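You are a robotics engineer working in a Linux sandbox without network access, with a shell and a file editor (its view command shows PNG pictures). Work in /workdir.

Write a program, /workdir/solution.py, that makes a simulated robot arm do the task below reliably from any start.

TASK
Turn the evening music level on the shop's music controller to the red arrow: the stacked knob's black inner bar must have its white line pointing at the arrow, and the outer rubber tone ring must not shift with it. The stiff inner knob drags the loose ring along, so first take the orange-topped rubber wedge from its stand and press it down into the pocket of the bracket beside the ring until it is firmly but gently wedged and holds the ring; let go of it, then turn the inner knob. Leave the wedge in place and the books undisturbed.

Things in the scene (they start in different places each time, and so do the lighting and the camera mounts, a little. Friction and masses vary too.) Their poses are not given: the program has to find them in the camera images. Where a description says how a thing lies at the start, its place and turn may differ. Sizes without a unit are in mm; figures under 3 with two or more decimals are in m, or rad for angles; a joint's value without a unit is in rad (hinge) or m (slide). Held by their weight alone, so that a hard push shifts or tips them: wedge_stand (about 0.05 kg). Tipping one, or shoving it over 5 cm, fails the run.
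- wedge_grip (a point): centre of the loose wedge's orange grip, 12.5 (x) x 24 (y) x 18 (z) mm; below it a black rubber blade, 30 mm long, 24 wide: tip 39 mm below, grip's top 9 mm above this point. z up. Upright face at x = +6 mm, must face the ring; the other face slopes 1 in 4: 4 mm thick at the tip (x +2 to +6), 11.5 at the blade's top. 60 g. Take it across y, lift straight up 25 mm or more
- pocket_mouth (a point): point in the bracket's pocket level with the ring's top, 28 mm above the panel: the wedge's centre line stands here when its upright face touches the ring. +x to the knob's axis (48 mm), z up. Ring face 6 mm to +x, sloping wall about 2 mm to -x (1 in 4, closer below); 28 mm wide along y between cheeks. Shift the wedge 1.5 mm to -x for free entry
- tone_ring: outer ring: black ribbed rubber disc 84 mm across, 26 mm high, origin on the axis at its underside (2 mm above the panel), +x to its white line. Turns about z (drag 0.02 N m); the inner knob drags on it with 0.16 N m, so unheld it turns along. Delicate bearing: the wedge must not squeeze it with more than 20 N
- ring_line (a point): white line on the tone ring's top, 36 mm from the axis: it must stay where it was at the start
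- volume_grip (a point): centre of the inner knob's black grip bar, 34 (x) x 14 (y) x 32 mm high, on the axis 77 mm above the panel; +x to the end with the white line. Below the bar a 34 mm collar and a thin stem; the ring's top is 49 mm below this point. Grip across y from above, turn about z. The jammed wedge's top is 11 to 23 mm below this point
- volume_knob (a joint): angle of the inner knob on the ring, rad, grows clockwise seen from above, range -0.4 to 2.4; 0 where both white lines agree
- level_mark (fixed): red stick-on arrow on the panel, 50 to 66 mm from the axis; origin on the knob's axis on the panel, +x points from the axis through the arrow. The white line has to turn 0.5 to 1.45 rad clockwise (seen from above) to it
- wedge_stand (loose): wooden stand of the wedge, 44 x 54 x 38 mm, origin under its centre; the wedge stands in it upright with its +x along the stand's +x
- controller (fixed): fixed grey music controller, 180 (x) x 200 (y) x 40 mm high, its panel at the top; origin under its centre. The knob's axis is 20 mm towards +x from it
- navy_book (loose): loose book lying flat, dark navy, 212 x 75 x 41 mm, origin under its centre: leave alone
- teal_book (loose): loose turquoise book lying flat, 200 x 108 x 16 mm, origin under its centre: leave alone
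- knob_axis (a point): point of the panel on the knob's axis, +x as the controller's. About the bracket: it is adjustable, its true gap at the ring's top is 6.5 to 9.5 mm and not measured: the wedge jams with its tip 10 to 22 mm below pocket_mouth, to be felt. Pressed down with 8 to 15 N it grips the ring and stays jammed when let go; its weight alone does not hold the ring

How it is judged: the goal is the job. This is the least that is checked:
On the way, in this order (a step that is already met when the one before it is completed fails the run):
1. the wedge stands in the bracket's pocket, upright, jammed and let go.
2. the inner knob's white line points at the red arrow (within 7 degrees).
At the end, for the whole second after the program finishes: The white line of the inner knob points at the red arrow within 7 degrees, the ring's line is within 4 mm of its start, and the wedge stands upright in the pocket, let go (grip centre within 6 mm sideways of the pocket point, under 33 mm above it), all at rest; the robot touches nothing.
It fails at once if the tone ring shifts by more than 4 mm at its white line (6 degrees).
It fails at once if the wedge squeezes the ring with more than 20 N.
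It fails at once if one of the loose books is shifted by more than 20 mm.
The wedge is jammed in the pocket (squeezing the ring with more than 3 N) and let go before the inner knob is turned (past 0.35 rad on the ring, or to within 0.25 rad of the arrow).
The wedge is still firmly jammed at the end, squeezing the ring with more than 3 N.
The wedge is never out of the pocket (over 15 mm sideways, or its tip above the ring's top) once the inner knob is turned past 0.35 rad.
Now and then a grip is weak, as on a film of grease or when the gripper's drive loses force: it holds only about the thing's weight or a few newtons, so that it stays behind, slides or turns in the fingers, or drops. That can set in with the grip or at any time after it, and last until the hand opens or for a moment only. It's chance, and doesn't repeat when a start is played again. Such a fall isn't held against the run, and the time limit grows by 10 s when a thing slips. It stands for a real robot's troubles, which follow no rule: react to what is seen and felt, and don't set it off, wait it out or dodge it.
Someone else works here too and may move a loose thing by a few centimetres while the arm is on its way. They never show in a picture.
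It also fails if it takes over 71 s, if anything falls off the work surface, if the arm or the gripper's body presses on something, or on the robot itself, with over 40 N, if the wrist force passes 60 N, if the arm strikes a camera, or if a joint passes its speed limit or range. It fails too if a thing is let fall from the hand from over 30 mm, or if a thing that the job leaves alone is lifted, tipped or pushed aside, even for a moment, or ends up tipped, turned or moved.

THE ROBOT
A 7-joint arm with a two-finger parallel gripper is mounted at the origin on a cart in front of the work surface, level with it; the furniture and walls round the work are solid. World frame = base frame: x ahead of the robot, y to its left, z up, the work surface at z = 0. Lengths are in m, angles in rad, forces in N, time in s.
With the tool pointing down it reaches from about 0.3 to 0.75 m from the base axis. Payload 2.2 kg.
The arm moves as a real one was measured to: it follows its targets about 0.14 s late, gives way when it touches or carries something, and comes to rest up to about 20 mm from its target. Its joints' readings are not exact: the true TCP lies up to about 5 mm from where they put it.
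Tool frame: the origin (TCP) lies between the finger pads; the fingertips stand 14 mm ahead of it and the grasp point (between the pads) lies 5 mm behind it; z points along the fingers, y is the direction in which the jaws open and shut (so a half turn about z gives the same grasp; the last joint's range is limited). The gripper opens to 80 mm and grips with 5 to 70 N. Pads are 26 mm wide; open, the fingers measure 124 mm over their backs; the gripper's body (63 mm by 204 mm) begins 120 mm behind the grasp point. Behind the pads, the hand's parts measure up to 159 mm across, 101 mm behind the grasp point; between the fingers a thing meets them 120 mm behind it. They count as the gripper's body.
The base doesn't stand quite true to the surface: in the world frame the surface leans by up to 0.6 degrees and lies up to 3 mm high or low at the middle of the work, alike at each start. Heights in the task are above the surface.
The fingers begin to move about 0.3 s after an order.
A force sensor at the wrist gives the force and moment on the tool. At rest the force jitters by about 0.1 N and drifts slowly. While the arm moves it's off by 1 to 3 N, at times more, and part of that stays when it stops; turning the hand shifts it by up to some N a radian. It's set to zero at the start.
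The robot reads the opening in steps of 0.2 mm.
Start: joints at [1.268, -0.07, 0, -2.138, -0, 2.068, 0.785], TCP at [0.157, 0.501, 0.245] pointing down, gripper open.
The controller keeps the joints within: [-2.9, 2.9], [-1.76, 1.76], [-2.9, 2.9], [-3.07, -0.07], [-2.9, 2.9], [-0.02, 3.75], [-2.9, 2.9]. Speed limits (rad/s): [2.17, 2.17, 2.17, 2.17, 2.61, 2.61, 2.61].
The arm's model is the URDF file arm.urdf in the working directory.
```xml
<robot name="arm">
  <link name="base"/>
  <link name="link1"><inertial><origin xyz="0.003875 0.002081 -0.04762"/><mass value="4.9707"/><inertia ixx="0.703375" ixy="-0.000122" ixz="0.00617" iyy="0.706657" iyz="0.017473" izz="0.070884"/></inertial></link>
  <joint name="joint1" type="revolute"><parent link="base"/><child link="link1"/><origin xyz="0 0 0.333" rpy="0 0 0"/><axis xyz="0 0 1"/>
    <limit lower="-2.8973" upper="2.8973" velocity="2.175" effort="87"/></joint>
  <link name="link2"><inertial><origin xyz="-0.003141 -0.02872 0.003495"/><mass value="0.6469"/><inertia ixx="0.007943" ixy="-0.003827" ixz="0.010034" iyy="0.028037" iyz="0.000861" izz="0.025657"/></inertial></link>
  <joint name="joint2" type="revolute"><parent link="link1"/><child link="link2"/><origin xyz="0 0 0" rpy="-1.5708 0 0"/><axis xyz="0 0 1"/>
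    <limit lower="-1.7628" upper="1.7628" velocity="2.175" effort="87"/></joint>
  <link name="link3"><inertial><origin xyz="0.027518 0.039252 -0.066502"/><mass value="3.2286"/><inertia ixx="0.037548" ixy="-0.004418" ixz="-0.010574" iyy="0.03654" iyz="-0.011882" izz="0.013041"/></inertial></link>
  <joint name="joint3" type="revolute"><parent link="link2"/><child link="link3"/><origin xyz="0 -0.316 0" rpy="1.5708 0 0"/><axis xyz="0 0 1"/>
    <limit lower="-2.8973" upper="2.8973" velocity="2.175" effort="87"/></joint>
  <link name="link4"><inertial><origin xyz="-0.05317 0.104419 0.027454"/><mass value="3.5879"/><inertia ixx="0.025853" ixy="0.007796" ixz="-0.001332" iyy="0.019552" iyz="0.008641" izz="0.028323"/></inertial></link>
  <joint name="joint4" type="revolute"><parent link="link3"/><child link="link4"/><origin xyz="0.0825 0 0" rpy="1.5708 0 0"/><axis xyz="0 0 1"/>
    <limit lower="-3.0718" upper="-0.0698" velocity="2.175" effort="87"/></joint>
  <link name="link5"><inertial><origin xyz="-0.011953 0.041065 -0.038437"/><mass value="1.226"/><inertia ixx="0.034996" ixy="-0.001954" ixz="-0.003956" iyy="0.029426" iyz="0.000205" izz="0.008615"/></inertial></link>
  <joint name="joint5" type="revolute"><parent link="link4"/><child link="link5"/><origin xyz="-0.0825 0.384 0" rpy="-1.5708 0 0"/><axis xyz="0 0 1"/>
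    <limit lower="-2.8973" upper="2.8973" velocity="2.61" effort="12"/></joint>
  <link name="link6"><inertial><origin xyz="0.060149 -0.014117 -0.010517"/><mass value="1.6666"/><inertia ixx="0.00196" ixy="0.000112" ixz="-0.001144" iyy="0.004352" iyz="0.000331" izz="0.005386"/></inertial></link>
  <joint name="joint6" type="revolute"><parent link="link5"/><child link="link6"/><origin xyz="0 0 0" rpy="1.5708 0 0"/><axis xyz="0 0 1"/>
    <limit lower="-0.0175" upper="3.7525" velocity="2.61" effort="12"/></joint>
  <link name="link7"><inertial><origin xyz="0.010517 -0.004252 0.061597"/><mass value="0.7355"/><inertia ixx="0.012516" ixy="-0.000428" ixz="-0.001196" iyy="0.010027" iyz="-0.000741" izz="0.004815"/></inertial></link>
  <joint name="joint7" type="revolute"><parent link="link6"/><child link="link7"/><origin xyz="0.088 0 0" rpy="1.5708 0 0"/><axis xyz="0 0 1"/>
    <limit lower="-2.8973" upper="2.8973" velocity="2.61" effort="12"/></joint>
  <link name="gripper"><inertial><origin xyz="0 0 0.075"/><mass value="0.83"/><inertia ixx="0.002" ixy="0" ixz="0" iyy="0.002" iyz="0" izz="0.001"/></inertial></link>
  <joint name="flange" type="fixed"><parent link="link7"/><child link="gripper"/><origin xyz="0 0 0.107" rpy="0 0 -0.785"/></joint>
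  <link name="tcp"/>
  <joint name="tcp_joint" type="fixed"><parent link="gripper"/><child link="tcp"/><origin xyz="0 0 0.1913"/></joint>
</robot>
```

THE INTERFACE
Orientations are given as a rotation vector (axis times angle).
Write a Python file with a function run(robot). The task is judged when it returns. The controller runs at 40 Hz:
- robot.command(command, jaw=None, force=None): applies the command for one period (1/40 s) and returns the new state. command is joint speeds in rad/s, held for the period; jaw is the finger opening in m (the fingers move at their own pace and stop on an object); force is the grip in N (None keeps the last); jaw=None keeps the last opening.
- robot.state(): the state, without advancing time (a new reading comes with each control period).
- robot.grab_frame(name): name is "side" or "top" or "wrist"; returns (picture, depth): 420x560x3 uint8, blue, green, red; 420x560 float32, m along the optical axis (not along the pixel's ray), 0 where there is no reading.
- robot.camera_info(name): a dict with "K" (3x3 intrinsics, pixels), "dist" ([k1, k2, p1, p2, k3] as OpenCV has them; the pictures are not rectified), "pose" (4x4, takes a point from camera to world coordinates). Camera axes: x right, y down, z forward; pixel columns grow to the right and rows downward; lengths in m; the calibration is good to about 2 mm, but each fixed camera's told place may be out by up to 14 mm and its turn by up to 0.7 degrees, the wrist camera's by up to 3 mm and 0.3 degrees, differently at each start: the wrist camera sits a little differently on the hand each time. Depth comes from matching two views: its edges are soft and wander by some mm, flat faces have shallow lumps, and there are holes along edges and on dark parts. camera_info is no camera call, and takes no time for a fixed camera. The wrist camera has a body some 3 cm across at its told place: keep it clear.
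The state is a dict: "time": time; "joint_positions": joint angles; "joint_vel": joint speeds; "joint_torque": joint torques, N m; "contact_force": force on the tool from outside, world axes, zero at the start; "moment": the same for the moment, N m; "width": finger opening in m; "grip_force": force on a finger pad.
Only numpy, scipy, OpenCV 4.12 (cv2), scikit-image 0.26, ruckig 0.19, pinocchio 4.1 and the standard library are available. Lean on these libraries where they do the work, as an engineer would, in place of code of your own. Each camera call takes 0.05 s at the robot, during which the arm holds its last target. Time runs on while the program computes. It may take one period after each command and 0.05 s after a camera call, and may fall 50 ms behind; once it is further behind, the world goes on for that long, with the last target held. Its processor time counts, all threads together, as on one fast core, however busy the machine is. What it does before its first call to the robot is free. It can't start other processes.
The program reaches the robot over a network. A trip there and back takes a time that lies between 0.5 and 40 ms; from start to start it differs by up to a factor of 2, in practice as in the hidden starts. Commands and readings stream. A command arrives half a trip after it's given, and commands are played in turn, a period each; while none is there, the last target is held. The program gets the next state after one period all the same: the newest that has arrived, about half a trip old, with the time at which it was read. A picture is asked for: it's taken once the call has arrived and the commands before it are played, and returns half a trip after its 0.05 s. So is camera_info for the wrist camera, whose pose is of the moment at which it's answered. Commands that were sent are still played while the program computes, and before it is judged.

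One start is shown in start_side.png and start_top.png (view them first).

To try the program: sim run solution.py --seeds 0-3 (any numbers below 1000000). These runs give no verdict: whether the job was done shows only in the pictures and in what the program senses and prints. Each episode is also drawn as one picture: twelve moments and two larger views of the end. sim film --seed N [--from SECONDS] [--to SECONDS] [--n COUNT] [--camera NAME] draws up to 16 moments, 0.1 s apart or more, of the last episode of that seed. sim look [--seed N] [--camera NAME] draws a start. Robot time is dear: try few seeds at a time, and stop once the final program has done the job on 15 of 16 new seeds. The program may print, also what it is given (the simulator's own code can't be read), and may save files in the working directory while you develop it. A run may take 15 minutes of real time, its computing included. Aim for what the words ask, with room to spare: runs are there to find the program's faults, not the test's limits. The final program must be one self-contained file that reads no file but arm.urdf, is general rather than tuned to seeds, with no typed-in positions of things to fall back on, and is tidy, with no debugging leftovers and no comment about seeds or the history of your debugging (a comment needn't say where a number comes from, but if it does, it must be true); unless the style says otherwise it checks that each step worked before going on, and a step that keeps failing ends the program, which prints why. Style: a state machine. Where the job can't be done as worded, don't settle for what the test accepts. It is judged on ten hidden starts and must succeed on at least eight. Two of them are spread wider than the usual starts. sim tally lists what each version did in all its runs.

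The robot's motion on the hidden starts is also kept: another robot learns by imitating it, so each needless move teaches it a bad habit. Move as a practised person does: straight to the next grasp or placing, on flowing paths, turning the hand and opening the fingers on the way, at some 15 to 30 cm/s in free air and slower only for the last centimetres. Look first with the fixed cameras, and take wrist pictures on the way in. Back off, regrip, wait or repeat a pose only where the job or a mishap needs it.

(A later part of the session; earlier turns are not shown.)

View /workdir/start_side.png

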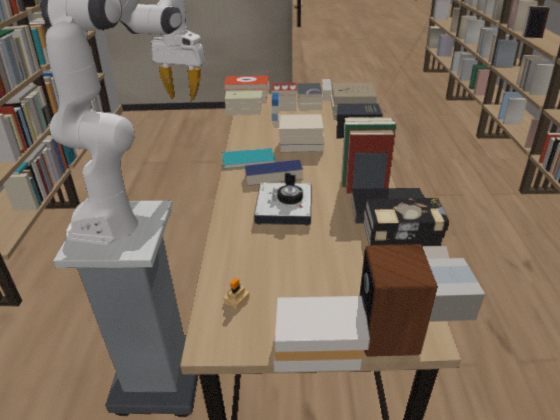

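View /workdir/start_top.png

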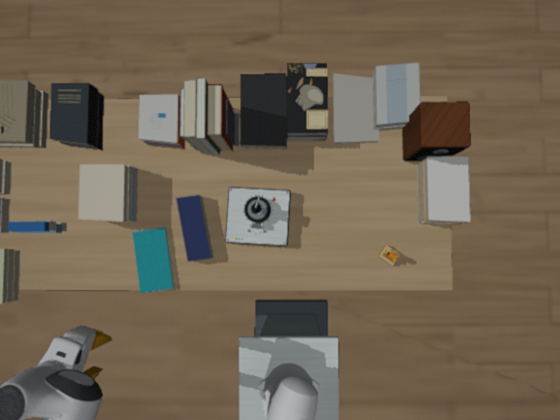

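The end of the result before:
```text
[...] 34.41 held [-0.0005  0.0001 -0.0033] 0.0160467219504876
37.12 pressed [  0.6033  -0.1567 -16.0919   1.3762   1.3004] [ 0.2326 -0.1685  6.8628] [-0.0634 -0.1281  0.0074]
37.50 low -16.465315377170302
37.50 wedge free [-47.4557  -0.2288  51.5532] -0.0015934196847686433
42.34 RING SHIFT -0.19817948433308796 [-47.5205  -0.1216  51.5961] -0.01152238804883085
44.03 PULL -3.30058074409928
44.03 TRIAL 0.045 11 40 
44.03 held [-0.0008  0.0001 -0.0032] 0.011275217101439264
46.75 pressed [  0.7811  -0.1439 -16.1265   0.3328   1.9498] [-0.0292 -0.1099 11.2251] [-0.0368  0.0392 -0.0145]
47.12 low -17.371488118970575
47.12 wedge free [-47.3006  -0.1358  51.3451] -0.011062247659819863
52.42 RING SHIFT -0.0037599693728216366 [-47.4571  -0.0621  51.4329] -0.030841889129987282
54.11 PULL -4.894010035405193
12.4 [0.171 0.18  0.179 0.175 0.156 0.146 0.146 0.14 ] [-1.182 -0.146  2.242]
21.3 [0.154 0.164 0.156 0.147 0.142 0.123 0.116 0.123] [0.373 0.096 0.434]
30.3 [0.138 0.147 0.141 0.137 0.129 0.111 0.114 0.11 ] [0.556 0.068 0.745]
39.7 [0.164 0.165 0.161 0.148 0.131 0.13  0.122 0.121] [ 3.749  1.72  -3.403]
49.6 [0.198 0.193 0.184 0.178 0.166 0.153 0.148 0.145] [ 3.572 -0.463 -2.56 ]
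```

```bash
cd /workdir; python3 - <<'E'
s=open('p_job.py').read()
a=s.index("        arm.tare()\n        shifted");b=s.index("def run(robot)")
body='''        arm.move(mouth + [0, 0, -4 * MM, 0, 0], least=0.8); arm.run(); arm.wait(.4); arm.tare()
        h = heading(pyaw)
        for fx in (-3, -7, 3, 7):
            for vz, n in ((0, 90), (-.005, 50), (0, 10), (.005, 50)):
                for i in range(n):
                    arm.base[:3] += DT * 0.0009 * np.clip(arm.force @ h - fx, -4, 4) * h
                    arm.base[2] += vz * DT
                    if fx > 0: arm.base[:3] -= vz * DT * 0.25 * h
                    arm.tick()
                    if i % 10 == 9:
                        d = (arm.measured_pose() - mouth)[:3] * 1e3
                        LOG('f', fx, vz, np.round([d @ h, d[2]], 2), np.round([arm.force @ h, arm.force[2]], 1))
                if vz == 0 and n > 20:
                    v = self.look(); LOG('axis', (find_axis(v, axis) - axis) @ h * 1e3, self.held()[:2])


'''
open('x_job.py','w').write(s[:a].replace("-pitch, pyaw) @ edge, pyaw, -pitch","0.012-pitch, pyaw) @ edge, pyaw, 0.012-pitch")+body+s[b:])
E
cat p_head.py p_arm.py p_vis.py p_vis2.py x_job.py p_dev.py > exp.py; sim run exp.py --seeds 3; python3 show.py 6
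```

```text
seed 3: ran (31.55 s)
  peaks (forces smoothed over 0.04 s; joint_speed as a share of its limit): {'wrist_N': 7.87, 'joint_speed': 0.66}
  printed:
    rec 6
seed 3 drawn, picture: /workdir/pics/film_17_3.png
1 run
3.59 grip [ 0.4944 -0.35    0.0606] 0.08372802651912536 0.3607036867002751
4.25 grip [ 0.4949 -0.3499  0.0612] 0.08744438299524848 0.3775412670756141
5.78 held (array([-0.0006,  0.    , -0.0035]), np.float64(0.11243302495025541), array([ 0.2058, -0.2375,  0.0872, -0.0127])) 0.021335999999999997
7.42 axis [ 0.6599 -0.0937  0.0429] 0.06311098690405884 -1.039092839691737 6.207062576360676 0.06786136702056703
7.42 held [-0.0008  0.0002 -0.0036] -0.03428857580188257 [-0.5176  0.5536 -0.1796  0.0359]
8.40 axis [ 0.6599 -0.0938  0.0435] None
8.40 held [-0.0007  0.0001 -0.0038] -0.027620524091081976 [-0.6583  0.7097 -0.2342  0.0451]
10.18 f -3 0 [ 0.85 -3.76] [-0.1 -0.2]
10.43 f -3 0 [ 1.04 -3.22] [-0.2 -0.3]
10.68 f -3 0 [ 1.32 -3.48] [-0.5 -0.3]
10.93 f -3 0 [ 1.59 -4.05] [-1.1  0.1]
11.18 f -3 0 [ 1.74 -4.01] [-1.3  0.1]
11.43 f -3 0 [ 2.   -4.01] [-2.2  0.6]
11.68 f -3 0 [ 2.12 -3.98] [-2.7  0.6]
11.93 f -3 0 [ 2.22 -3.97] [-3.   0.7]
12.18 f -3 0 [ 2.31 -3.96] [-3.3  1.1]
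12.18 axis 0.14199636233882426 (array([-0.0044,  0.0002, -0.0148]), np.float64(-0.9586680447965905))
12.50 f -3 -0.005 [ 2.25 -4.39] [-3.3  1.7]
12.75 f -3 -0.005 [ 2.04 -6.32] [-2.3  1. ]
13.00 f -3 -0.005 [ 2.17 -7.43] [-2.9  1.2]
13.25 f -3 -0.005 [ 2.28 -7.92] [-3.6  1.9]
13.50 f -3 -0.005 [  2.27 -10.22] [-3.5  1.6]
13.75 f -3 0 [  2.29 -10.3 ] [-3.7  1.9]
14.00 f -3 0.005 [  2.28 -10.31] [-3.9  1.8]
14.25 f -3 0.005 [  2.33 -10.18] [-3.4  0.2]
14.50 f -3 0.005 [  2.37 -10.05] [-3.2 -1.7]
14.75 f -3 0.005 [ 2.32 -8.42] [-3.1 -1.7]
15.00 f -3 0.005 [ 2.34 -5.15] [-3.1 -1.6]
15.25 f -7 0 [ 2.31 -4.84] [-3.1 -0.8]
15.50 f -7 0 [ 2.28 -4.78] [-2.8 -1.6]
15.75 f -7 0 [ 2.36 -4.22] [-2.6 -1.7]
16.00 f -7 0 [ 2.67 -4.1 ] [-3.4 -0.5]
16.25 f -7 0 [ 2.89 -4.12] [-4.5  0.2]
16.50 f -7 0 [ 3.21 -4.14] [-5.7  1.6]
16.75 f -7 0 [ 3.54 -4.12] [-6.   1.7]
17.00 f -7 0 [ 4.01 -4.1 ] [-5.9  2.2]
17.25 f -7 0 [ 4.35 -4.1 ] [-6.6  2.7]
17.25 axis 0.3231601896259971 (array([-0.0076,  0.0002, -0.0197]), np.float64(-0.9490826032693341))
17.57 f -7 -0.005 [ 4.9  -4.15] [-6.7  3.9]
17.82 f -7 -0.005 [ 4.78 -4.84] [-6.5  3.8]
18.07 f -7 -0.005 [ 4.69 -7.07] [-6.7  4.2]
18.32 f -7 -0.005 [ 4.6 -8.3] [-6.4  4.2]
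18.57 f -7 -0.005 [ 4.48 -9.87] [-6.2  3.9]
18.82 f -7 0 [  4.47 -10.66] [-6.7  4. ]
19.07 f -7 0.005 [  4.56 -10.58] [-6.9  3.1]
19.32 f -7 0.005 [  4.65 -10.5 ] [-7.1  2.5]
19.57 f -7 0.005 [  4.72 -10.35] [-6.9  0.3]
19.82 f -7 0.005 [  4.81 -10.12] [-6.7 -2.6]
20.07 f -7 0.005 [ 4.84 -8.43] [-6.3 -2.9]
20.32 f 3 0 [ 4.94 -6.66] [-6.2 -1.8]
20.57 f 3 0 [ 4.38 -5.7 ] [-4.  -1.8]
20.82 f 3 0 [ 4.17 -4.6 ] [-3.5 -1. ]
21.07 f 3 0 [ 3.98 -4.6 ] [-3.  -1.3]
21.32 f 3 0 [ 3.77 -4.44] [-2.5 -1.1]
21.57 f 3 0 [ 3.54 -4.24] [-2.1 -1.1]
21.82 f 3 0 [ 3.33 -3.25] [-1.4 -0.7]
22.07 f 3 0 [ 3.05 -3.32] [-0.8 -0.5]
22.32 f 3 0 [ 2.66 -2.81] [-0.1  0. ]
22.32 axis -0.080337116585698 (array([-0.0008,  0.    , -0.0036]), np.float64(-0.0045693523797069755))
22.65 f 3 -0.005 [ 1.77 -4.56] [0.2 0. ]
22.90 f 3 -0.005 [ 0.68 -5.59] [ 0.1 -0.1]
23.15 f 3 -0.005 [ 0.17 -6.87] [ 0.2 -0.1]
23.40 f 3 -0.005 [-0.46 -7.67] [ 0.3 -0.1]
23.65 f 3 -0.005 [-0.27 -9.71] [0.8 0.2]
23.90 f 3 0 [ -0.28 -10.24] [0.8 0.3]
24.15 f 3 0.005 [ -0.44 -10.23] [ 1.2 -0.1]
24.40 f 3 0.005 [-0.93 -8.98] [ 1.8 -0.6]
24.65 f 3 0.005 [-1.68 -6.56] [ 2.2 -0.6]
24.90 f 3 0.005 [-2.02 -5.67] [ 2.6 -0.8]
25.15 f 3 0.005 [-2.46 -4.25] [ 3.1 -1. ]
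25.40 f 7 0 [-3.11 -3.14] [ 4.  -0.9]
25.65 f 7 0 [-3.18 -3.17] [ 4.2 -0.2]
25.90 f 7 0 [-3.63 -3.17] [ 4.6 -0.5]
26.15 f 7 0 [-3.99 -3.17] [ 5.  -0.8]
26.40 f 7 0 [-4.2  -3.18] [ 5.3 -0.9]
26.65 f 7 0 [-4.79 -3.19] [ 5.3 -1.8]
26.90 f 7 0 [-4.99 -3.05] [ 5.4 -1.5]
27.15 f 7 0 [-5.26 -2.84] [ 5.6 -1.4]
27.40 f 7 0 [-5.45 -2.85] [ 5.9 -1.4]
27.40 axis -0.40522575234712344 (array([-0.0008,  0.0001, -0.0036]), np.float64(-0.07022151889283759))
27.73 f 7 -0.005 [-5.41 -2.93] [4.9 0.6]
27.98 f 7 -0.005 [-5.23 -3.04] [3.8 2.7]
28.23 f 7 -0.005 [-5.19 -3.85] [4.1 3.2]
28.48 f 7 -0.005 [-5.17 -4.12] [4.1 3.7]
28.73 f 7 -0.005 [-4.78 -6.61] [5.1 4.5]
28.98 f 7 0 [-4.79 -6.65] [5.3 4.2]
29.23 f 7 0.005 [-4.79 -6.63] [5.3 3.7]
29.48 f 7 0.005 [-4.77 -6.58] [5.5 2.6]
29.73 f 7 0.005 [-4.75 -6.51] [5.7 1.2]
29.98 f 7 0.005 [-4.98 -6.47] [ 6.3 -0.1]
30.23 f 7 0.005 [-5.46 -6.33] [ 6.7 -1.4]
```

```bash
cd /workdir; cat > mkx.py <<'E'
import sys
s=open('p_job.py').read()
a=s.index("        def entry(above):");b=s.index("def run(robot)")
body='''        sign = -1; hx, hy = heading(pyaw), heading(pyaw + np.pi / 2); Rp = pin.rpy.rpyToMatrix(0, 0, pyaw)
        def hold(F, n, lat=lambda t: np.zeros(3), k=5):
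            for i in range(n):
                f = arm.force
                arm.push[2] -= DT * np.clip(5 * (F - f[2]), -25, 25)
                arm.push[:2] += DT * k * f[:2]
                extra = lat(i * DT); arm.push += extra
                arm.tick(); arm.push -= extra
        def st(name): LOG(name, np.round((arm.measured_pose() - mouth)[:3] @ Rp * 1e3, 2), np.round(arm.force @ Rp, 1))
        for dp, F, G, mode in TRIALS:
            def entry(above):
                centre, pitch, r = self.held()
                edge = centre + pin.rpy.rpyToMatrix(0, pitch, 0) @ BLADE_EDGE
                goal = axis - (RING_RADIUS + ENTRY_SHIFT) * heading(pyaw) + (RING_TOP + above) * UP
                return hand_pose(goal - pin.rpy.rpyToMatrix(0, dp - 0.02 - pitch, pyaw) @ edge, pyaw, dp - 0.02 - pitch)
            LOG('TRIAL', dp, F, G, mode)
            if arm.goal[2] > 0.17:
                arm.move(entry(8 * MM), least=0.8)
                arm.run()
                view = self.look()
                axis = find_axis(view, axis)
            mouth = entry(0)
            arm.move(mouth + [0, 0, 3 * MM, 0, 0], least=0.4)
            arm.run(0.05)
            arm.tare()
            shifted = False; arm.grip = G
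            speed = 0
            while arm.force[2] < 3:
                depth = mouth[2] - arm.tcp()[2, 3]
                speed = min(speed + 0.1 * DT, 0.02)
                arm.base[2] -= speed * DT
                if depth > 3 * MM and not shifted:
                    shifted = True
                    arm.move(arm.goal + np.r_[(ENTRY_SHIFT - 0.3 * MM) * hx + (1.6 * MM * hy * -sign if mode == 'cheek' else 0), 0, 0], least=0.35)
                arm.tick()
                if depth > 26 * MM:
                    return
            arm.stop(); arm.soft = True
            st('touch')
            hold(F, 38); st('pressed')
            if mode in 'xy':
                for _ in range(4):
                    hold(F, 10, lambda t: (1 if _ % 2 else -1) * (8 * hy if mode == 'y' else 6 * hx) * np.sin(np.pi * t / .25), 0); st('wig')
                hold(F, 8)
            if mode == 'long': hold(F, 100)
            if mode == 'ring':
                hold(F, 20, lambda t: min(t / .3, 1) * 7 * hx, 0); arm.push += 7 * hx
            arm.jaw = WEDGE_OPENING
            hold(F, 12, k=0 if mode == 'ring' else 5); st('end')
            arm.push[:] = 0; arm.soft = False
            arm.wait(.25); arm.grip = 40
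            if mode == 'top':
                g = find_standing_grip(self.look(), arm.goal[:3])
                top = hand_pose(g[0] + (9 + 14) * MM * UP, pyaw)
                arm.move(top + [0, 0, .003, 0, 0], least=0.5); arm.run(0.3); arm.jaw = 0; arm.wait(0.8); arm.tare()
                for i in range(60):
                    arm.base[2] -= 0.012 * DT; arm.tick()
                    if arm.force[2] > 3: break
                arm.stop(); arm.soft = True
                hold(F, 45); st('top')
                arm.soft = False; arm.push[:] = 0
                arm.move(top + [0, 0, .003, 0, 0], least=0.3); arm.jaw = WEDGE_OPENING; arm.wait(0.5)
            pose = hand_pose(axis - POCKET_RADIUS * hx + (BAR_HOLD + .003) * UP, pyaw)
            arm.move(pose, least=0.5)
            arm.run()
            view = self.look(); axis = find_axis(view, axis); g = find_standing_grip(view, arm.goal[:3]); LOG('wedge free', (g[0] - axis) @ Rp * 1e3)
            r0 = find_ring_yaw(view, axis); bar = wrap(find_bar_yaw(view, axis)); LOG('ring', r0)
            arm.move(hand_pose(axis + BAR_HOLD * UP, bar), least=0.7)
            arm.run(0.15)
            arm.jaw = 0.0
            arm.wait(0.4); arm.tare(); arm.wait(.35); arm.stop(); arm.soft = True; m = []; m0 = arm.state['moment'][2]
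            arm.move(arm.goal + [0, 0, 0, sign * .22, 0], least=0.8); sign = -sign
            while arm.time_left > 0:
                arm.push += DT * 4 * arm.force; arm.tick(); m.append(arm.state['moment'][2])
            arm.jaw = WEDGE_OPENING
            arm.wait(0.5); arm.stop(); arm.soft = False; arm.push[:] = 0
            LOG('Mz', np.mean(m[12:26]) - arm.state['moment'][2])
            arm.move(pose, least=0.6); arm.run()
            view = self.look(); axis = find_axis(view, axis); g = find_standing_grip(view, arm.goal[:3])
            LOG('RING SHIFT', wrap(find_ring_yaw(view, axis) - r0), (g[0] - axis) @ Rp * 1e3)
            arm.move(hand_pose(g[0] + WEDGE_HOLD * UP, pyaw), least=0.5); arm.run(.3)
            arm.jaw = 0.0
            arm.wait(0.75); arm.tare()
            arm.move(arm.goal + [0, 0, 0.023, 0, 0], least=0.8); fm = 0
            while arm.time_left > 0: arm.tick(); fm = min(fm, arm.force[2])
            LOG('PULL', fm)
            view = self.look()


'''
open('x_job.py','w').write('TRIALS='+sys.argv[1]+'\n'+s[:a]+body+s[b:])
E
python3 mkx.py "[(.038,12,40,'base'),(.038,12,40,'y'),(.038,12,15,'x'),(.038,12,40,'top'),(.038,12,40,'ring')]"
cat p_head.py p_arm.py p_vis.py p_vis2.py x_job.py p_dev.py > exp.py; sim run exp.py --seeds 2; python3 show.py 7
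```

```text
seed 2: ran (58.42 s, 0.08 s of it while the program computed)
  peaks (forces smoothed over 0.04 s; joint_speed as a share of its limit): {'wrist_N': 16.12, 'joint_speed': 0.83}
  printed:
    rec 7
seed 2 drawn, picture: /workdir/pics/film_18_2.png
1 run
2.80 grip [ 0.4341 -0.173   0.0603] 0.3803400346725856 0.41412086166739165
3.44 grip [ 0.4343 -0.1728  0.0604] 0.40262323750416984 0.40666579632377525
4.99 held (array([-0.0008,  0.0001, -0.003 ]), np.float64(0.11620953803348397), array([ 0.179 , -0.2063,  0.0754, -0.0112])) 0.021335999999999997
6.36 axis [ 0.5705 -0.0004  0.0426] -0.1759815519667949 -1.4368549302490814 5.936383068213206 6.10232898460057
6.36 TRIAL 0.038 12 40 base
8.79 touch [  1.25   0.17 -15.39] [-1.5 -0.4  3.2]
9.74 pressed [  0.76   0.07 -16.26] [ 0.5 -0.5 12. ]
10.04 end [  0.79   0.04 -16.26] [-0.1  0.  11.9]
10.79 wedge free [-47.3792   0.0238  51.3154]
10.79 ring 6.102491897617945
13.47 Mz 0.15697381172824085
14.07 RING SHIFT -0.1702976248800283 [-47.5308   0.0729  51.316 ]
15.88 PULL -5.305122197486265
15.88 TRIAL 0.038 12 40 y
17.38 touch [  1.08   0.06 -15.34] [-1.8  0.4  4.3]
18.32 pressed [  0.51  -0.03 -15.81] [ 0.5  0.5 11.3]
18.57 wig [  0.35  -0.69 -16.08] [ 1.7  5.4 11. ]
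18.82 wig [  0.29   0.44 -16.14] [ 2.7 -7.  11.7]
19.07 wig [  0.36  -0.56 -16.28] [ 1.6  5.6 12.1]
19.32 wig [  0.31   0.43 -16.24] [ 2.4 -7.  12.1]
19.82 end [  0.54  -0.06 -16.22] [ 0.2  0.3 12. ]
20.60 wedge free [-47.4685  -0.0275  51.1376]
20.60 ring 5.9340146244308665
23.32 Mz -0.15680158624269797
23.95 RING SHIFT 0.0008503835253970138 [-47.5017  -0.0218  51.0808]
25.82 PULL -7.585598376098961
25.82 TRIAL 0.038 12 15 x
27.33 touch [  1.41   0.08 -15.48] [-1.8  0.   5.4]
28.28 pressed [  0.64  -0.01 -16.05] [ 1.   0.2 11.4]
28.53 wig [  0.06   0.02 -16.53] [ 3.5 -0.7 15. ]
28.78 wig [  1.53   0.31 -16.18] [-3.5 -1.7 10.6]
29.03 wig [-13.5    0.24 -32.21] [0.1 0.8 6.3]
29.28 wig [-19.8   -0.46 -45.2 ] [-6.8  0.4  7.5]
29.78 end [-25.95  -1.66 -57.28] [-1.2  0.1 12.2]
30.56 wedge free [-47.316   -0.9924  51.4751]
30.56 ring 5.930142205454777
33.28 Mz 0.14137181718625944
33.91 RING SHIFT -0.2005917199196583 [-47.5059  -0.9997  51.5341]
35.77 PULL -5.652654543552254
35.77 TRIAL 0.038 12 40 top
37.29 touch [  1.31   0.06 -15.57] [-1.  -0.4  5.2]
38.24 pressed [  0.64  -0.04 -16.08] [ 1.   0.1 11.3]
38.54 end [  0.72  -0.02 -16.15] [ 0.6  0.1 11.5]
41.46 top [ 0.45 -0.06 -0.39] [ 0.3 -0.1 12. ]
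42.48 wedge free [-47.6932  -0.2807  51.3141]
42.48 ring 5.7305692051994415
45.21 Mz -0.14749612650933003
45.83 RING SHIFT 0.15815548539646862 [-47.4429  -0.4368  51.3374]
47.70 PULL -7.15922246096397
47.70 TRIAL 0.038 12 40 ring
49.22 touch [  1.36   0.02 -15.44] [-2.  -0.   4.9]
50.17 pressed [  0.59  -0.06 -16.04] [ 1.1  0.2 11.1]
50.97 end [  1.73   0.13 -16.13] [-4.7 -1.1 12.1]
51.74 wedge free [-47.2405  -0.2867  51.221 ]
51.74 ring 5.888820420634352
54.47 Mz 0.15480981513707653
55.09 RING SHIFT -0.001926580048919213 [-47.4442  -0.3862  51.1983]
56.96 PULL -8.445633015538593
```

```bash
cd /workdir; cat > t5.py <<'E'
exec(open('t2.py').read().rsplit('if __name__',1)[0])
src=open('p_vis2.py').read()
for c in (0,1.0,1.5):
  exec(src.replace("edges = np.array([GRIP_HALF * [-1, 0, 1], GRIP_HALF * [1, 0, -1], BLADE_EDGE])",f"edges = np.array([GRIP_HALF * [-1, 0, 1]-[0,0,{c}*MM], GRIP_HALF * [1, 0, -1]+[0,0,{c}*MM], BLADE_EDGE])"))
  print('chamfer',c)
  for i in (3,4,5,7):
    R_,fr,view=load(i);T=np.array([f[2]['time'] for f in fr]);ax=[l for l in R_['log'] if l[1]=='axis'][0];a=ax[2];out=[]
    for l in R_['log']:
        if l[1]=='PULL':
            k=np.argmin(abs(T-l[0]));v=view(k);h=find_held_wedge(view(k,True))
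            P=v.points[(v.distance(a)<.085)&(v.distance(a)>.05)&(abs(v.height-a[2])<.003)]
            sl=plane(P)[:2]@heading(ax[3])[:2];Rm=fk(fr[k][2]['joint_positions'])[:3,:3]@HAND_DOWN
            out.append(h[1]+sl+pin.rpy.matrixToRpy(Rm)[1])
    print(i,np.array(out)*1e3,sl,h[2],h[0]*1e3)
E
python3 -W ignore t5.py
```

```text
chamfer 0
3 [13.76  1.28 10.21 26.37 16.3  18.02 13.35  6.95 10.16 10.96] -0.002356235930275387 [-0.53  0.58 -0.2   0.04] [-0.09  0.21 -3.6 ]
4 [ 5.2   6.64 11.78  8.61  6.54] -0.000585631175668235 [-0.52  0.56 -0.19  0.03] [-0.44  0.03 -3.01]
5 [12.51 11.87 15.19  9.73 11.12] -0.0011230796803134498 [-0.62  0.68 -0.22  0.04] [-0.73  0.16 -2.98]
7 [10.63 17.17 16.45 17.02 15.89] -0.0019598633911684232 [-0.63  0.69 -0.23  0.04] [-0.97 -0.01 -4.28]
chamfer 1.0
3 [ 8.2  -4.22  4.58 20.96 10.8  12.4   7.5   1.35  4.65  5.48] -0.002356235930275387 [-0.22  0.23 -0.07  0.01] [-0.13  0.21 -3.59]
4 [-0.42  1.19  6.06  3.19  1.19] -0.000585631175668235 [-0.2   0.2  -0.06  0.01] [-0.47  0.03 -3.  ]
5 [6.34 6.16 9.08 4.32 5.63] -0.0011230796803134498 [-0.31  0.32 -0.09  0.02] [-0.76  0.16 -2.97]
7 [ 5.33 11.63 10.66 10.83 10.16] -0.0019598633911684232 [-0.32  0.33 -0.09  0.02] [-1.   -0.01 -4.26]
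chamfer 1.5
3 [ 6.22 -6.    2.73 18.99  8.5  10.45  5.54 -0.55  2.81  3.66] -0.002356235930275387 [-0.05  0.05 -0.01  0.  ] [-0.13  0.21 -3.58]
4 [-2.33 -0.68  4.02  1.42 -0.59] -0.000585631175668235 [-0.03  0.03 -0.01  0.  ] [-0.47  0.03 -2.99]
5 [4.09 4.19 7.01 2.45 3.61] -0.0011230796803134498 [-0.14  0.14 -0.04  0.01] [-0.76  0.16 -2.96]
7 [3.38 9.5  8.55 8.93 8.25] -0.0019598633911684232 [-0.16  0.15 -0.04  0.01] [-1.   -0.01 -4.24]
```

```bash
cd /workdir; python3 - <<'E'
s=open('p_arm.py').read()
s=s.replace('''class Arm:
    """Follows a sum of overlapping minimum-jerk strokes, making up for lag and friction."""
''','''@dataclass
class Stroke:
    """A straight step with smooth ramps at both ends and a steady speed between them."""
    start: float
    span: float
    step: np.ndarray

    def offset(self, time):
        ramp = min(RAMP_TIME, self.span / 2)

        def run_up(t):
            return t - ramp / 2 if t > ramp else max(t - ramp / np.pi * np.sin(np.pi * t / ramp), 0.0) / 2 * (t > 0)

        t = time - self.start
        return self.step * (run_up(t) - run_up(t - self.span + ramp)) / (self.span - ramp)


class Arm:
    """Follows a sum of overlapping strokes, making up for the joints' lag and friction.

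    While `soft` it doesn't correct its position: it gives way, and presses with the force `push`."""
''')
s=s.replace("HAND_DOWN = np","SPEED, TURN_SPEED, RAMP_TIME = 0.28, 1.2, 0.5\nHAND_DOWN = np")
s=s.replace("sum(step for _, _, step in self.strokes)","sum(stroke.step for stroke in self.strokes)")
s=s.replace("max([start + span - self.clock for start, span, _ in self.strokes], default=0.0)","max([stroke.start + stroke.span - self.clock for stroke in self.strokes], default=0.0)")
a=s.index("    def reference(self)");b=s.index("        q = self.solve(self.reference()")
s=s[:a]+'''    def reference(self):
        return self.base + sum(stroke.offset(self.clock) for stroke in self.strokes)

    def move(self, pose, least=0.5, overlap=None):
        """Adds a stroke from the present goal to the pose: now, or `overlap` seconds before the others end."""
        step = pose - self.goal
        cruise = max(np.linalg.norm(step[:3]) / SPEED, np.abs(step[3:]).max() / TURN_SPEED)
        delay = 0.0 if overlap is None else max(self.time_left - overlap, 0.0)
        self.strokes.append(Stroke(self.clock + delay, max(least, cruise + RAMP_TIME), step))

    def shift(self, offset, least=0.5, overlap=None):
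        self.move(self.goal + np.r_[offset, 0, 0], least, overlap)

    def stop(self, soft=False):
        """Drops all strokes and any push, and stays where the hand is."""
        self.strokes, self.base, self.soft, self.push = [], self.measured_pose(), soft, np.zeros(3)
        self.wanted.extend([self.solve(self.base, self.q)] * self.wanted.maxlen)

    def tick(self):
        self.clock += DT
        while done := [i for i, stroke in enumerate(self.strokes) if stroke.start + stroke.span <= self.clock]:
            self.base = self.base + self.strokes.pop(done[0]).step
'''+s[b:]
a=s.index("    def run(self, left")
s=s[:a]+'''    def run(self, left=0.0, unless=lambda: False):
        """Goes on until the strokes have only so many seconds left; False if cut short."""
        while self.time_left > left:
            self.tick()
            if unless():
                return False
        return True

    def wait_for(self, condition, timeout):
        for _ in range(round(timeout / DT)):
            if condition():
                return True
            self.tick()
        return condition()


'''
open('p_arm.py','w').write(s)

s=open('p_vis.py').read()
s=s.replace("GRIP_CORNERS = GRIP_HALF * [(x, y, z) for x in (-1, 1) for y in (-1, 1) for z in (-1, 1)]",
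"GRIP_BEVEL = 1.6 * MM\nGRIP_CORNERS = np.array([(GRIP_HALF - GRIP_BEVEL * (1 - face)) * (x, y, z)\n                         for face in np.eye(3) for x in (-1, 1) for y in (-1, 1) for z in (-1, 1)])")
s=s.replace('''    """Centre and yaw of the upright wedge's grip: a box fitted to the orange outline."""''','''    """The upright wedge's grip: a box fitted to the orange outline."""''')
s=s.replace("    return np.r_[fit.x[:2] * MM, z - GRIP_HALF[2]], wrap(fit.x[2], np.pi), np.mean(np.abs(fit.fun))","    return Grip(np.r_[fit.x[:2] * MM, z - GRIP_HALF[2]], wrap(fit.x[2], np.pi), np.mean(np.abs(fit.fun)) * MM)")
s=s.replace("class Camera:",'''@dataclass
class Grip:
    """The wedge's orange grip in the world, and how far its outline was from the fitted one."""
    centre: np.ndarray
    yaw: float
    misfit: float


@dataclass
class Held:
    """The wedge between the fingers, in the hand's frame (z up, x towards the camera)."""
    centre: np.ndarray
    pitch: float


class Camera:''')
s=s.replace("def find_arrow(",'''def find_panel_slope(view, axis, yaw):
    """How steeply the panel seems to rise in the given direction."""
    distance = view.distance(axis)
    points = view.points[(distance > 50 * MM) & (distance < 90 * MM) & (np.abs(view.height - axis[2]) < 2.5 * MM)] - axis
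    plane = np.linalg.lstsq(np.c_[points[:, :2], np.ones(len(points))], points[:, 2], rcond=None)[0]
    return np.clip(plane[:2] @ heading(yaw)[:2], -0.025, 0.025)


def find_arrow(''')
open('p_vis.py','w').write(s)
s=open('p_vis2.py').read()
s=s.replace("edges = np.array([GRIP_HALF * [-1, 0, 1], GRIP_HALF * [1, 0, -1], BLADE_EDGE])","shoulder = GRIP_HALF * [-1, 0, 1] - GRIP_BEVEL * UP\n    edges = np.array([shoulder, -shoulder, BLADE_EDGE])")
s=s.replace("    return np.array([fit.x[0] * MM, y, fit.x[1] * MM]), fit.x[2], fit.fun","    LOG('heldfit', fit.x, fit.fun)\n    return Held(np.array([fit.x[0] * MM, y, fit.x[1] * MM]), fit.x[2]) if np.abs(fit.fun).max() < 0.8 else None")
s=s.replace('''"""The held wedge's grip centre and pitch, from a view in the hand's frame (z up, x to the camera).''','''"""The held wedge, from a view in the hand's frame.''')
open('p_vis2.py','w').write(s)
E
cat > p_job.py <<'E'
# ---------------------------------------------------------------- the job

GRIP_FORCE = 40.0
PRESS_FORCE = 13.3
WORKING_FORCE = 8.0  # to and fro along the pocket, to work the wedge home
WEDGE_OPENING, BAR_OPENING = 48 * MM, 36 * MM
WEDGE_HOLD = 3 * MM  # TCP above the grip's centre: the fingertips stay clear of the bracket
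BAR_HOLD = 84 * MM  # TCP above the panel: the fingertips stay above the collar and the wedge
CLEAR_OF_WEDGE = 35 * MM  # TCP above the grip's centre with the fingertips over its top
HAND_CLEARANCE = 0.16  # TCP height at which the empty hand passes over the knob
CARRY_HEIGHT = 0.187  # and at which the carried wedge does
ENTRY_SHIFT = 1.5 * MM
TRIAL_TURN = 0.055
AIM_TOLERANCE = 0.04
RING_TOLERANCE = 4 * MM / (36 * MM)
TRIES = 4


class Job:
    """The state machine: each step is a method that returns the next step, or None at the end."""

    def __init__(self, robot, model):
        self.arm = Arm(robot, model)
        self.top, self.wrist = Camera(robot, "top"), Camera(robot, "wrist")
        self.mount = np.linalg.inv(self.arm.tcp()) @ self.wrist.pose
        self.failures = Counter()
        self.grip = self.held = None
        self.axis = self.pocket_yaw = self.slope = None
        self.arrow_yaw = self.bar_yaw = self.ring_yaw = self.first_ring_yaw = None
        self.mouth_height = None
        self.rocks = 4
        self.ring_holds = False

    def run(self):
        step = self.survey
        while step is not None:
            LOG('STEP', step.__name__)
            step = step()

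    def again(self, step, why):
        """Counts a mishap and hands back the step that mends it, unless it keeps happening."""
        self.failures[why] += 1
        if self.failures[why] >= TRIES:
            raise StepFailed(f"{why}, {TRIES} times")
        print(f"Trying again: {why}.")
        return step

    # ---- senses

    def look(self):
        """A wrist view in the world frame, placed by the joint readings before and after the call."""
        before = self.arm.state
        frame = self.arm.robot.grab_frame("wrist")
        after = self.arm.robot.state()
        share = 1 - CAMERA_TIME / max(after["time"] - before["time"], CAMERA_TIME)
        q = (1 - share) * before["joint_positions"] + share * after["joint_positions"]
        return View(self.wrist, *frame, self.arm.tcp(q) @ self.mount)

    def in_hand(self, view):
        pose = np.vstack([HAND_DOWN @ self.mount[:3], self.mount[3]])
        return find_held_wedge(View(self.wrist, view.picture, view.depth, pose))

    def refresh_axis(self, view):
        axis = find_axis(view, self.axis)
        LOG('axis', axis)
        if axis is not None:
            self.axis = axis
        return axis is not None

    def wedge_gone(self):
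        return self.arm.width < 15 * MM

    def pocket_offset(self, grip):
        """The grip's centre from the pocket's mouth, in the pocket's axes."""
        mouth = self.axis - POCKET_RADIUS * heading(self.pocket_yaw) + RING_TOP * UP
        return (grip.centre - mouth) @ pin.rpy.rpyToMatrix(0, 0, self.pocket_yaw)

    def in_pocket(self, grip):
        offset = self.pocket_offset(grip)
        return np.hypot(*offset[:2]) < 6 * MM and 12 * MM < offset[2] < 33 * MM

    # ---- moves

    def close_fingers(self):
        """Ends the present move while the fingers close; True once they bear on something."""
        arm = self.arm
        arm.jaw, arm.grip = 0.0, GRIP_FORCE
        gripped = arm.wait_for(lambda: arm.state["grip_force"] > 0.8 * GRIP_FORCE, 1.3)
        arm.run()
        arm.wait(0.05)
        return gripped

    def open_fingers(self, opening):
        arm = self.arm
        free = min(arm.width + 8 * MM, opening - 2 * MM)
        arm.jaw = opening
        if not arm.wait_for(lambda: arm.width > free, 1.5):
            raise StepFailed("the fingers don't open")

    def rise_to(self, height):
        if self.arm.goal[2] < height:
            self.arm.shift((height - self.arm.goal[2]) * UP)

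    def entry_pose(self, above):
        """The hand's pose that holds the wedge square to the ring, its tip so far above the pocket's mouth."""
        edge = self.held.centre + pin.rpy.rpyToMatrix(0, self.held.pitch, 0) @ BLADE_EDGE
        goal = self.axis - (RING_RADIUS + ENTRY_SHIFT) * heading(self.pocket_yaw) + (RING_TOP + above) * UP
        pitch = -self.held.pitch - self.slope
        return hand_pose(goal - pin.rpy.rpyToMatrix(0, pitch, self.pocket_yaw) @ edge, self.pocket_yaw, pitch)

    # ---- steps

    def survey(self):
        self.mount[:3, 3] -= mount_error(self.wrist.grab(self.mount))
        view = self.top.grab(self.top.pose)
        heights = work_heights(view)
        self.axis, self.pocket_yaw = spot_controller(view, heights)
        top, yaw = spot_wedge(view, heights)
        self.grip = Grip(np.r_[top[:2], STAND_GRIP_HEIGHT], yaw, np.inf)
        return self.reach_wedge

    def reach_wedge(self):
        arm = self.arm
        arm.jaw = WEDGE_OPENING
        self.rise_to(HAND_CLEARANCE)
        arm.move(hand_pose(np.r_[self.grip.centre[:2], HAND_CLEARANCE], self.grip.yaw), overlap=0.2)
        arm.move(hand_pose(self.grip.centre + (CLEAR_OF_WEDGE + 5 * MM) * UP, self.grip.yaw), 0.9, overlap=0.4)
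        arm.run(0.55)
        grip = find_standing_grip(self.look(), self.grip.centre)
        LOG('grip', grip)
        if grip is None:
            arm.stop()
            self.grip.centre[:2] -= 35 * MM * heading(self.grip.yaw)[:2]
            return self.again(self.reach_wedge, "the wedge wasn't under the hand")
        self.grip = grip
        arm.move(hand_pose(grip.centre + CLEAR_OF_WEDGE * UP, grip.yaw), 0.55)
        return self.grasp_wedge

    def grasp_wedge(self):
        """From just above the wedge: a last look, then down round it."""
        arm = self.arm
        arm.run(0.15)
        grip = find_standing_grip(self.look(), self.grip.centre)
        LOG('grip', grip)
        if grip is None:
            return self.again(self.reach_wedge, "the wedge wasn't under the hand")
        moved = np.linalg.norm((grip.centre - arm.goal[:3])[:2]) > 6 * MM or abs(grip.yaw - arm.goal[3]) > 0.2
        self.grip = grip
        if moved or grip.misfit > 1.0 * MM:
            arm.move(hand_pose(grip.centre + CLEAR_OF_WEDGE * UP, grip.yaw))
            return self.again(self.grasp_wedge, "the wedge wasn't where it was last seen")
        arm.tare()
        arm.move(hand_pose(grip.centre + WEDGE_HOLD * UP, grip.yaw), 0.65)
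        if not arm.run(0.25, unless=lambda: arm.force[2] > 7):
            arm.stop()
            arm.shift(CLEAR_OF_WEDGE * UP)
            return self.again(self.grasp_wedge, "the fingers came down on something")
        if not self.close_fingers() or not 18 * MM < arm.width < 26 * MM:
            self.open_fingers(WEDGE_OPENING)
            arm.shift((CLEAR_OF_WEDGE - WEDGE_HOLD) * UP)
            return self.again(self.grasp_wedge, "the fingers didn't grip the wedge")
        return self.carry_wedge

    def carry_wedge(self):
        """Up out of the stand and over to the robot's side of the pocket, from where the bracket is in view."""
        arm = self.arm
        self.rise_to(CARRY_HEIGHT)
        hover = self.axis - (POCKET_RADIUS + 12 * MM) * heading(self.pocket_yaw)
        arm.move(hand_pose(np.r_[hover[:2], CARRY_HEIGHT], self.pocket_yaw), 0.9, overlap=0.52)
        if not arm.run(0.12, unless=self.wedge_gone):
            return self.again(self.seek_wedge, "the wedge slipped out of the fingers")
        view = self.look()
        if not self.refresh_axis(view):
            return self.again(self.carry_wedge, "the ring wasn't seen")
        found = [find(view, self.axis) for find in (find_pocket_yaw, find_arrow, find_bar_yaw, find_ring_yaw)]
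        LOG('found', found)
        if None in found:
            return self.again(self.carry_wedge, "the bracket, the arrow or a white line wasn't seen")
        self.pocket_yaw, self.arrow_yaw, self.bar_yaw, self.ring_yaw = found
        if self.first_ring_yaw is None:
            self.first_ring_yaw = self.ring_yaw
        self.slope = find_panel_slope(view, self.axis, self.pocket_yaw)
        self.held = self.in_hand(view)
        if self.held is None:
            return self.again(self.seek_wedge, "the wedge slipped out of the fingers")
        arm.move(self.entry_pose(8 * MM), 0.85)
        return self.aim_wedge

    def aim_wedge(self):
        """Just above the pocket: wedge and ring in one picture, so that the camera's errors cancel."""
        arm = self.arm
        if not arm.run(unless=self.wedge_gone):
            return self.again(self.seek_wedge, "the wedge slipped out of the fingers")
        view = self.look()
        self.refresh_axis(view)
        self.held = self.in_hand(view) or self.held
        error = self.entry_pose(8 * MM) - arm.goal
        LOG('aim', error * 1e3, self.slope)
        if np.linalg.norm(error[:3]) > 3 * MM or abs(error[4]) > 0.03:
            arm.move(self.entry_pose(8 * MM))
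            return self.again(self.aim_wedge, "the wedge shifted in the fingers")
        self.mouth_height = self.entry_pose(0.0)[2]
        arm.move(self.entry_pose(4 * MM), 0.35, None)
        arm.run(0.25)
        arm.tare()
        return self.lower_wedge

    def depth(self):
        """How far the held wedge's tip is below the pocket's mouth."""
        return self.mouth_height - self.arm.tcp()[2, 3]

    def lower_wedge(self):
        arm = self.arm
        speed, inside = 0.0, self.depth() > 3 * MM
        while arm.force[2] < 3.0:
            speed = min(speed + 0.1 * DT, 0.02)
            arm.base[2] -= speed * DT
            if not inside and self.depth() > 3 * MM:
                inside = True
                arm.shift((ENTRY_SHIFT - 0.5 * MM) * heading(self.pocket_yaw), 0.35)
            arm.tick()
            if self.wedge_gone():
                return self.again(self.seek_wedge, "the wedge slipped out of the fingers")
            if self.depth() > 25.5 * MM:
                return self.again(self.seek_wedge, "the wedge slid in the fingers")
        LOG('touch', self.depth(), arm.force)
        if self.depth() < 7 * MM:
            arm.stop()
            arm.move(self.entry_pose(8 * MM))
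            return self.again(self.aim_wedge, "the wedge met the pocket's rim")
        return self.press_wedge

    def press_wedge(self):
        """Presses the wedge in, works it home along the pocket, and lets go while still pressing.

        Taking the load off first would rock the wedge, and that loosens it."""
        arm = self.arm
        arm.stop(soft=True)
        limit = self.depth() + 3.5 * MM
        side = heading(self.pocket_yaw + np.pi / 2)

        def bear_down(sideways=None):
            arm.push[2] -= DT * np.clip(4.5 * (PRESS_FORCE - arm.force[2]), -25, 22)
            if sideways is None:
                arm.push[:2] += DT * 5 * arm.force[:2]
            extra = side * (sideways or 0.0)
            arm.push += extra
            arm.tick()
            arm.push -= extra
            LOG('press', self.depth() * 1e3, arm.force, arm.push)
            return self.depth() < limit

        for _ in range(round(2.5 / DT)):
            firm = bear_down()
            if not firm or arm.force[2] > PRESS_FORCE - 1.5:
                break
        rocking = WORKING_FORCE * np.sin(np.pi * np.arange(10 * self.rocks) / 10)
        if not (firm and all(bear_down(force) for force in rocking)):
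            return self.again(self.seek_wedge, "the wedge slid in the fingers")
        arm.jaw = WEDGE_OPENING
        for _ in range(round(FINGER_DELAY / DT)):
            if not bear_down():
                break
        pressed, depth = arm.force[2], self.depth()
        arm.push, arm.soft = np.zeros(3), False
        self.open_fingers(WEDGE_OPENING)
        arm.move(hand_pose(np.r_[arm.goal[:2], self.axis[2] + BAR_HOLD], self.pocket_yaw), 0.55)
        arm.run(0.15)
        view = self.look()
        self.refresh_axis(view)
        grip = find_standing_grip(view, arm.goal[:3])
        if grip is None or not self.in_pocket(grip):
            return self.again(self.seek_wedge, "the wedge didn't stay in the pocket")
        self.grip = grip
        seen_depth = -BLADE_EDGE[2] - self.pocket_offset(grip)[2]
        LOG('seated', self.pocket_offset(grip) * 1e3, depth, seen_depth, pressed, grip.misfit)
        if pressed < 10 or seen_depth < depth - 3 * MM:
            return self.again(self.regrasp_in_pocket, "the wedge wasn't pressed home")
        self.ring_yaw = find_ring_yaw(view, self.axis) or self.ring_yaw
        return self.grasp_bar

    def regrasp_in_pocket(self):
        arm = self.arm
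        arm.jaw = WEDGE_OPENING
        self.rise_to(self.axis[2] + BAR_HOLD)
        arm.move(hand_pose(np.r_[self.grip.centre[:2], arm.goal[2]], self.pocket_yaw, -self.slope), overlap=0.2)
        arm.shift((self.grip.centre[2] + WEDGE_HOLD - arm.goal[2]) * UP, overlap=0.25)
        arm.run()
        arm.wait(0.2)
        arm.tare()
        if not self.close_fingers() or self.wedge_gone():
            return self.again(self.seek_wedge, "the fingers didn't grip the wedge")
        self.mouth_height = arm.tcp()[2, 3] - BLADE_EDGE[2] - self.pocket_offset(self.grip)[2]
        return self.lower_wedge

    def seek_wedge(self):
        """After a slip: lets go, and finds out where the wedge is."""
        arm = self.arm
        arm.stop()
        self.open_fingers(WEDGE_OPENING)
        arm.shift(30 * MM * UP)
        arm.run()
        view = self.look()
        grip = find_standing_grip(view, arm.goal[:3] - 0.04 * UP)
        if grip is not None and self.in_pocket(grip):
            self.grip = grip
            return self.regrasp_in_pocket
        return self.reach_wedge

    def grasp_bar(self):
        """Slides the open fingers along the bar; if the wrist couldn't finish the turn, takes it the other way round."""
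        arm = self.arm
        yaw = arm.goal[3] + wrap(self.bar_yaw - arm.goal[3], np.pi)
        hold = self.axis + BAR_HOLD * UP
        end = arm.solve(hand_pose(hold, yaw), arm.q, 6)[6] - wrap(self.arrow_yaw - self.bar_yaw)
        if end > arm.model.upperPositionLimit[6] - 0.06:
            self.rise_to(HAND_CLEARANCE)
            arm.move(hand_pose(np.r_[hold[:2], HAND_CLEARANCE], yaw + np.pi), overlap=0.1)
            arm.move(hand_pose(hold, yaw + np.pi), 0.6, overlap=0.1)
        else:
            arm.move(hand_pose(hold, yaw), 0.75)
        arm.run(0.25)
        if not self.close_fingers() or not 9 * MM < arm.width < 16 * MM:
            self.open_fingers(WEDGE_OPENING)
            return self.again(self.grasp_bar, "the fingers didn't grip the bar")
        arm.stop(soft=True)
        return self.turn_knob if self.ring_holds else self.try_ring

    def turn_by(self, angle, least):
        self.arm.move(self.arm.goal + [0, 0, 0, angle, 0], least)

    def try_ring(self):
        """Begins the turn gently, and looks whether the ring stays behind."""
        arm = self.arm
        angle = np.sign(wrap(self.arrow_yaw - self.bar_yaw)) * TRIAL_TURN
        self.turn_by(angle, 0.3)
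        arm.run()
        view = self.look()
        self.refresh_axis(view)
        ring_yaw, bar_yaw = find_ring_yaw(view, self.axis), find_bar_yaw(view, self.axis)
        dragged = 0.0 if ring_yaw is None else wrap(ring_yaw - self.ring_yaw)
        LOG('trial', dragged, wrap(bar_yaw - self.bar_yaw))
        if dragged / angle > 0.4:
            self.turn_by(-angle, 0.3)
            arm.run()
            self.open_fingers(WEDGE_OPENING)
            arm.stop()
            self.rocks += 2
            return self.again(self.regrasp_in_pocket, "the wedge didn't hold the ring")
        self.bar_yaw = self.bar_yaw + angle if bar_yaw is None else bar_yaw
        return self.turn_knob

    def turn_knob(self):
        arm = self.arm
        width = arm.width
        self.turn_by(wrap(self.arrow_yaw - self.bar_yaw), 0.5)
        if not arm.run(unless=lambda: arm.width > width + 5 * MM):
            arm.stop(soft=True)
        LOG('turned', arm.force, arm.state['moment'])
        view = self.look()
        self.refresh_axis(view)
        bar_yaw = find_bar_yaw(view, self.axis)
        if bar_yaw is None:
            return self.withdraw
        self.bar_yaw = bar_yaw
        LOG('bar', wrap(self.arrow_yaw - bar_yaw), wrap(bar_yaw - arm.goal[3]))
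        if abs(wrap(self.arrow_yaw - bar_yaw)) < AIM_TOLERANCE:
            return self.withdraw
        self.open_fingers(WEDGE_OPENING)
        arm.stop()
        return self.again(self.grasp_bar, "the bar didn't follow the fingers")

    def withdraw(self):
        arm = self.arm
        self.open_fingers(BAR_OPENING)
        arm.stop()
        arm.shift(55 * MM * UP, 0.7)
        arm.run()
        view = self.look()
        self.refresh_axis(view)
        bar_yaw, ring_yaw = find_bar_yaw(view, self.axis), find_ring_yaw(view, self.axis)
        self.arrow_yaw = find_arrow(view, self.axis) or self.arrow_yaw
        if bar_yaw is None:
            raise StepFailed("the bar's white line can't be seen for the last check")
        self.bar_yaw = bar_yaw
        ring_shift = 0.0 if ring_yaw is None else wrap(ring_yaw - self.first_ring_yaw)
        if abs(ring_shift) > RING_TOLERANCE:
            raise StepFailed(f"the tone ring has shifted by {np.degrees(ring_shift):.1f} degrees")
        miss = wrap(self.arrow_yaw - bar_yaw)
        if abs(miss) > 1.5 * AIM_TOLERANCE:
            arm.jaw = WEDGE_OPENING
            return self.again(self.grasp_bar, "the white line missed the arrow")
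        print(f"Done: the line is {np.degrees(miss):.1f} degrees off the arrow, the ring has shifted {np.degrees(ring_shift):.1f}.")
        return None


def run(robot):
    model = pin.buildModelFromUrdf("arm.urdf")
    job = Job(robot, model)
    try:
        job.run()
    except StepFailed as failure:
        job.arm.stop()
        job.arm.wait(0.3)
        print(f"Stopped: {failure}.")
E
sed -i 's/from collections import deque/from collections import Counter, deque/; s/^DT = 1 \/ 40/DT = 1 \/ 40\nCAMERA_TIME = 0.05\nFINGER_DELAY = 0.3/' p_head.py
sed -i 's/^GRIP_HALF = /STAND_GRIP_HEIGHT = 60 * MM  # grip centre of a wedge in its stand, above the surface\nGRIP_HALF = /' p_vis.py
cat > mk.sh <<'E'
cat p_head.py p_arm.py p_vis.py p_vis2.py p_job.py > /tmp/all.py; grep -v '^ *LOG(' /tmp/all.py > solution.py; cat /tmp/all.py p_dev.py > dev.py
E
python3 - <<'E'
s=open('p_dev.py').read()
s=s.replace("pickle.dump(REC, f)","REC['log'] = [tuple(str(x) if hasattr(x, '__dataclass_fields__') else x for x in l) for l in REC['log']]; pickle.dump(REC, f)")
open('p_dev.py','w').write(s)
E
sh mk.sh; sim run dev.py --seeds 0; python3 show.py 8
```

```text
seed 0: ran (16.72 s, 0.05 s of it while the program computed)
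  peaks (forces smoothed over 0.04 s; joint_speed as a share of its limit): {'wrist_N': 15.6, 'joint_speed': 0.48}
  printed:
    Done: the line is -0.6 degrees off the arrow, the ring has shifted 1.9.
    rec 8
seed 0 drawn, picture: /workdir/pics/film_19_0.png
1 run
0.00 STEP survey
0.00 STEP reach_wedge
2.36 grip Grip(centre=array([0.5421, 0.2437, 0.0644]), yaw=np.float64(-0.30355481110854043), misfit=np.float64(0.0001381377383541095))
2.36 STEP grasp_wedge
2.85 grip Grip(centre=array([0.5422, 0.2436, 0.0651]), yaw=np.float64(-0.3259983414361409), misfit=np.float64(0.00015958374265132353))
4.03 STEP carry_wedge
5.73 axis [ 0.6421 -0.018   0.0438]
5.73 found [np.float64(-0.2165223296791049), np.float64(-1.5245005355543055), np.float64(5.955649054509778), np.float64(5.96787990530572)]
5.73 heldfit [-0.7009 -2.945  -0.028 ] [-0.0781  0.0745 -0.0179  0.0053]
5.73 STEP aim_wedge
6.65 axis [ 0.6419 -0.0189  0.0438]
6.65 heldfit [-0.7564 -2.9824 -0.0312] [-0.0593  0.0561 -0.0132  0.004 ]
6.65 aim [-0.1331 -0.8382  0.0889  0.      3.1822] -0.0025981768809603717
6.99 STEP lower_wedge
7.97 touch 0.012481502483925766 [-0.6579 -0.1812  3.3311]
7.97 STEP press_wedge
8.04 press 12.5 [-0.9 -0.3  3.1] [-0.3 -0.1 -1.6]
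8.12 press 12.5 [-0.8 -0.2  3. ] [-0.6 -0.2 -3.3]
8.19 press 12.5 [-0.7 -0.2  3.6] [-0.9 -0.3 -4.9]
8.27 press 12.6 [-0.5 -0.2  5.1] [-1.1 -0.4 -6.6]
8.34 press 12.7 [ 0.2 -0.1  6.3] [-1.2 -0.5 -8.2]
8.42 press 12.8 [ 0.8 -0.4  6.9] [-1.1 -0.6 -9.9]
8.49 press 12.9 [ 1.1 -0.4  7.9] [ -0.8  -0.7 -11.6]
8.57 press 13.1 [ 1.6 -0.1  9.5] [ -0.3  -0.8 -13.2]
8.64 press 13.2 [ 1.3 -0.3 10.8] [  0.2  -0.9 -14.3]
8.72 press 13.3 [ 1.3 -0.1 11.4] [  0.7  -1.  -15.1]
8.79 press 13.4 [ 1.2 -0.  12. ] [  1.2  -1.  -15.7]
8.87 press 13.4 [ 0.6  0.1 12.7] [  1.2  -1.  -16. ]
8.94 press 13.4 [-0.4 -3.3 12.9] [  1.2  -1.  -16.2]
9.02 press 13.4 [-0.9 -5.3 13.4] [  1.2  -1.  -16.3]
9.09 press 13.4 [-0.8 -3.2 13. ] [  1.2  -1.  -16.3]
9.17 press 13.7 [ 0.8  3.6 13.3] [  1.2  -1.  -16.4]
9.24 press 13.9 [ 1.1  6.6 13.3] [  1.2  -1.  -16.4]
9.32 press 14.0 [ 1.4  5.9 13.6] [  1.2  -1.  -16.4]
9.39 press 14.0 [ 0.1  0.2 14.2] [  1.2  -1.  -16.2]
9.47 press 14.0 [-1.3 -5.  15.2] [  1.2  -1.  -15.8]
9.54 press 14.0 [-1.4 -5.7 14.9] [  1.2  -1.  -15.2]
9.62 press 14.0 [-0.8 -1.  14.6] [  1.2  -1.  -14.7]
9.69 press 14.0 [-0.3  5.1 13.6] [  1.2  -1.  -14.4]
9.77 press 14.0 [-0.4  7.1 13.4] [  1.2  -1.  -14.4]
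9.84 press 14.0 [-0.1  4.4 13.5] [  1.2   0.7 -14.4]
9.92 press 14.0 [-0.9 -0.6 14.1] [  1.    1.4 -14.2]
9.99 press 14.0 [-0.8 -0.8 14.1] [  0.7   1.2 -14. ]
10.07 press 14.0 [-0.8 -0.9 14.4] [  0.4   0.9 -13.6]
10.69 axis [ 0.6418 -0.0188  0.0434]
10.69 seated [ 0.2615 -1.3345 25.426 ] 0.013986220705315466 0.013573973953723915 14.37080712776334 0.00023204256938853696
10.69 STEP grasp_bar
12.03 STEP try_ring
12.58 axis [ 0.642  -0.019   0.0437]
12.58 trial -0.002552264966053208 -0.03961750588665858
12.58 STEP turn_knob
14.12 turned [-2.3775 -5.0489 -2.5999] [-0.0511 -0.9102  0.0451]
14.12 axis [ 0.6436 -0.0187  0.0437]
14.12 bar -0.01177166428988663 0.02656705473489751
14.12 STEP withdraw
15.34 axis [ 0.6442 -0.0188  0.0435]
```

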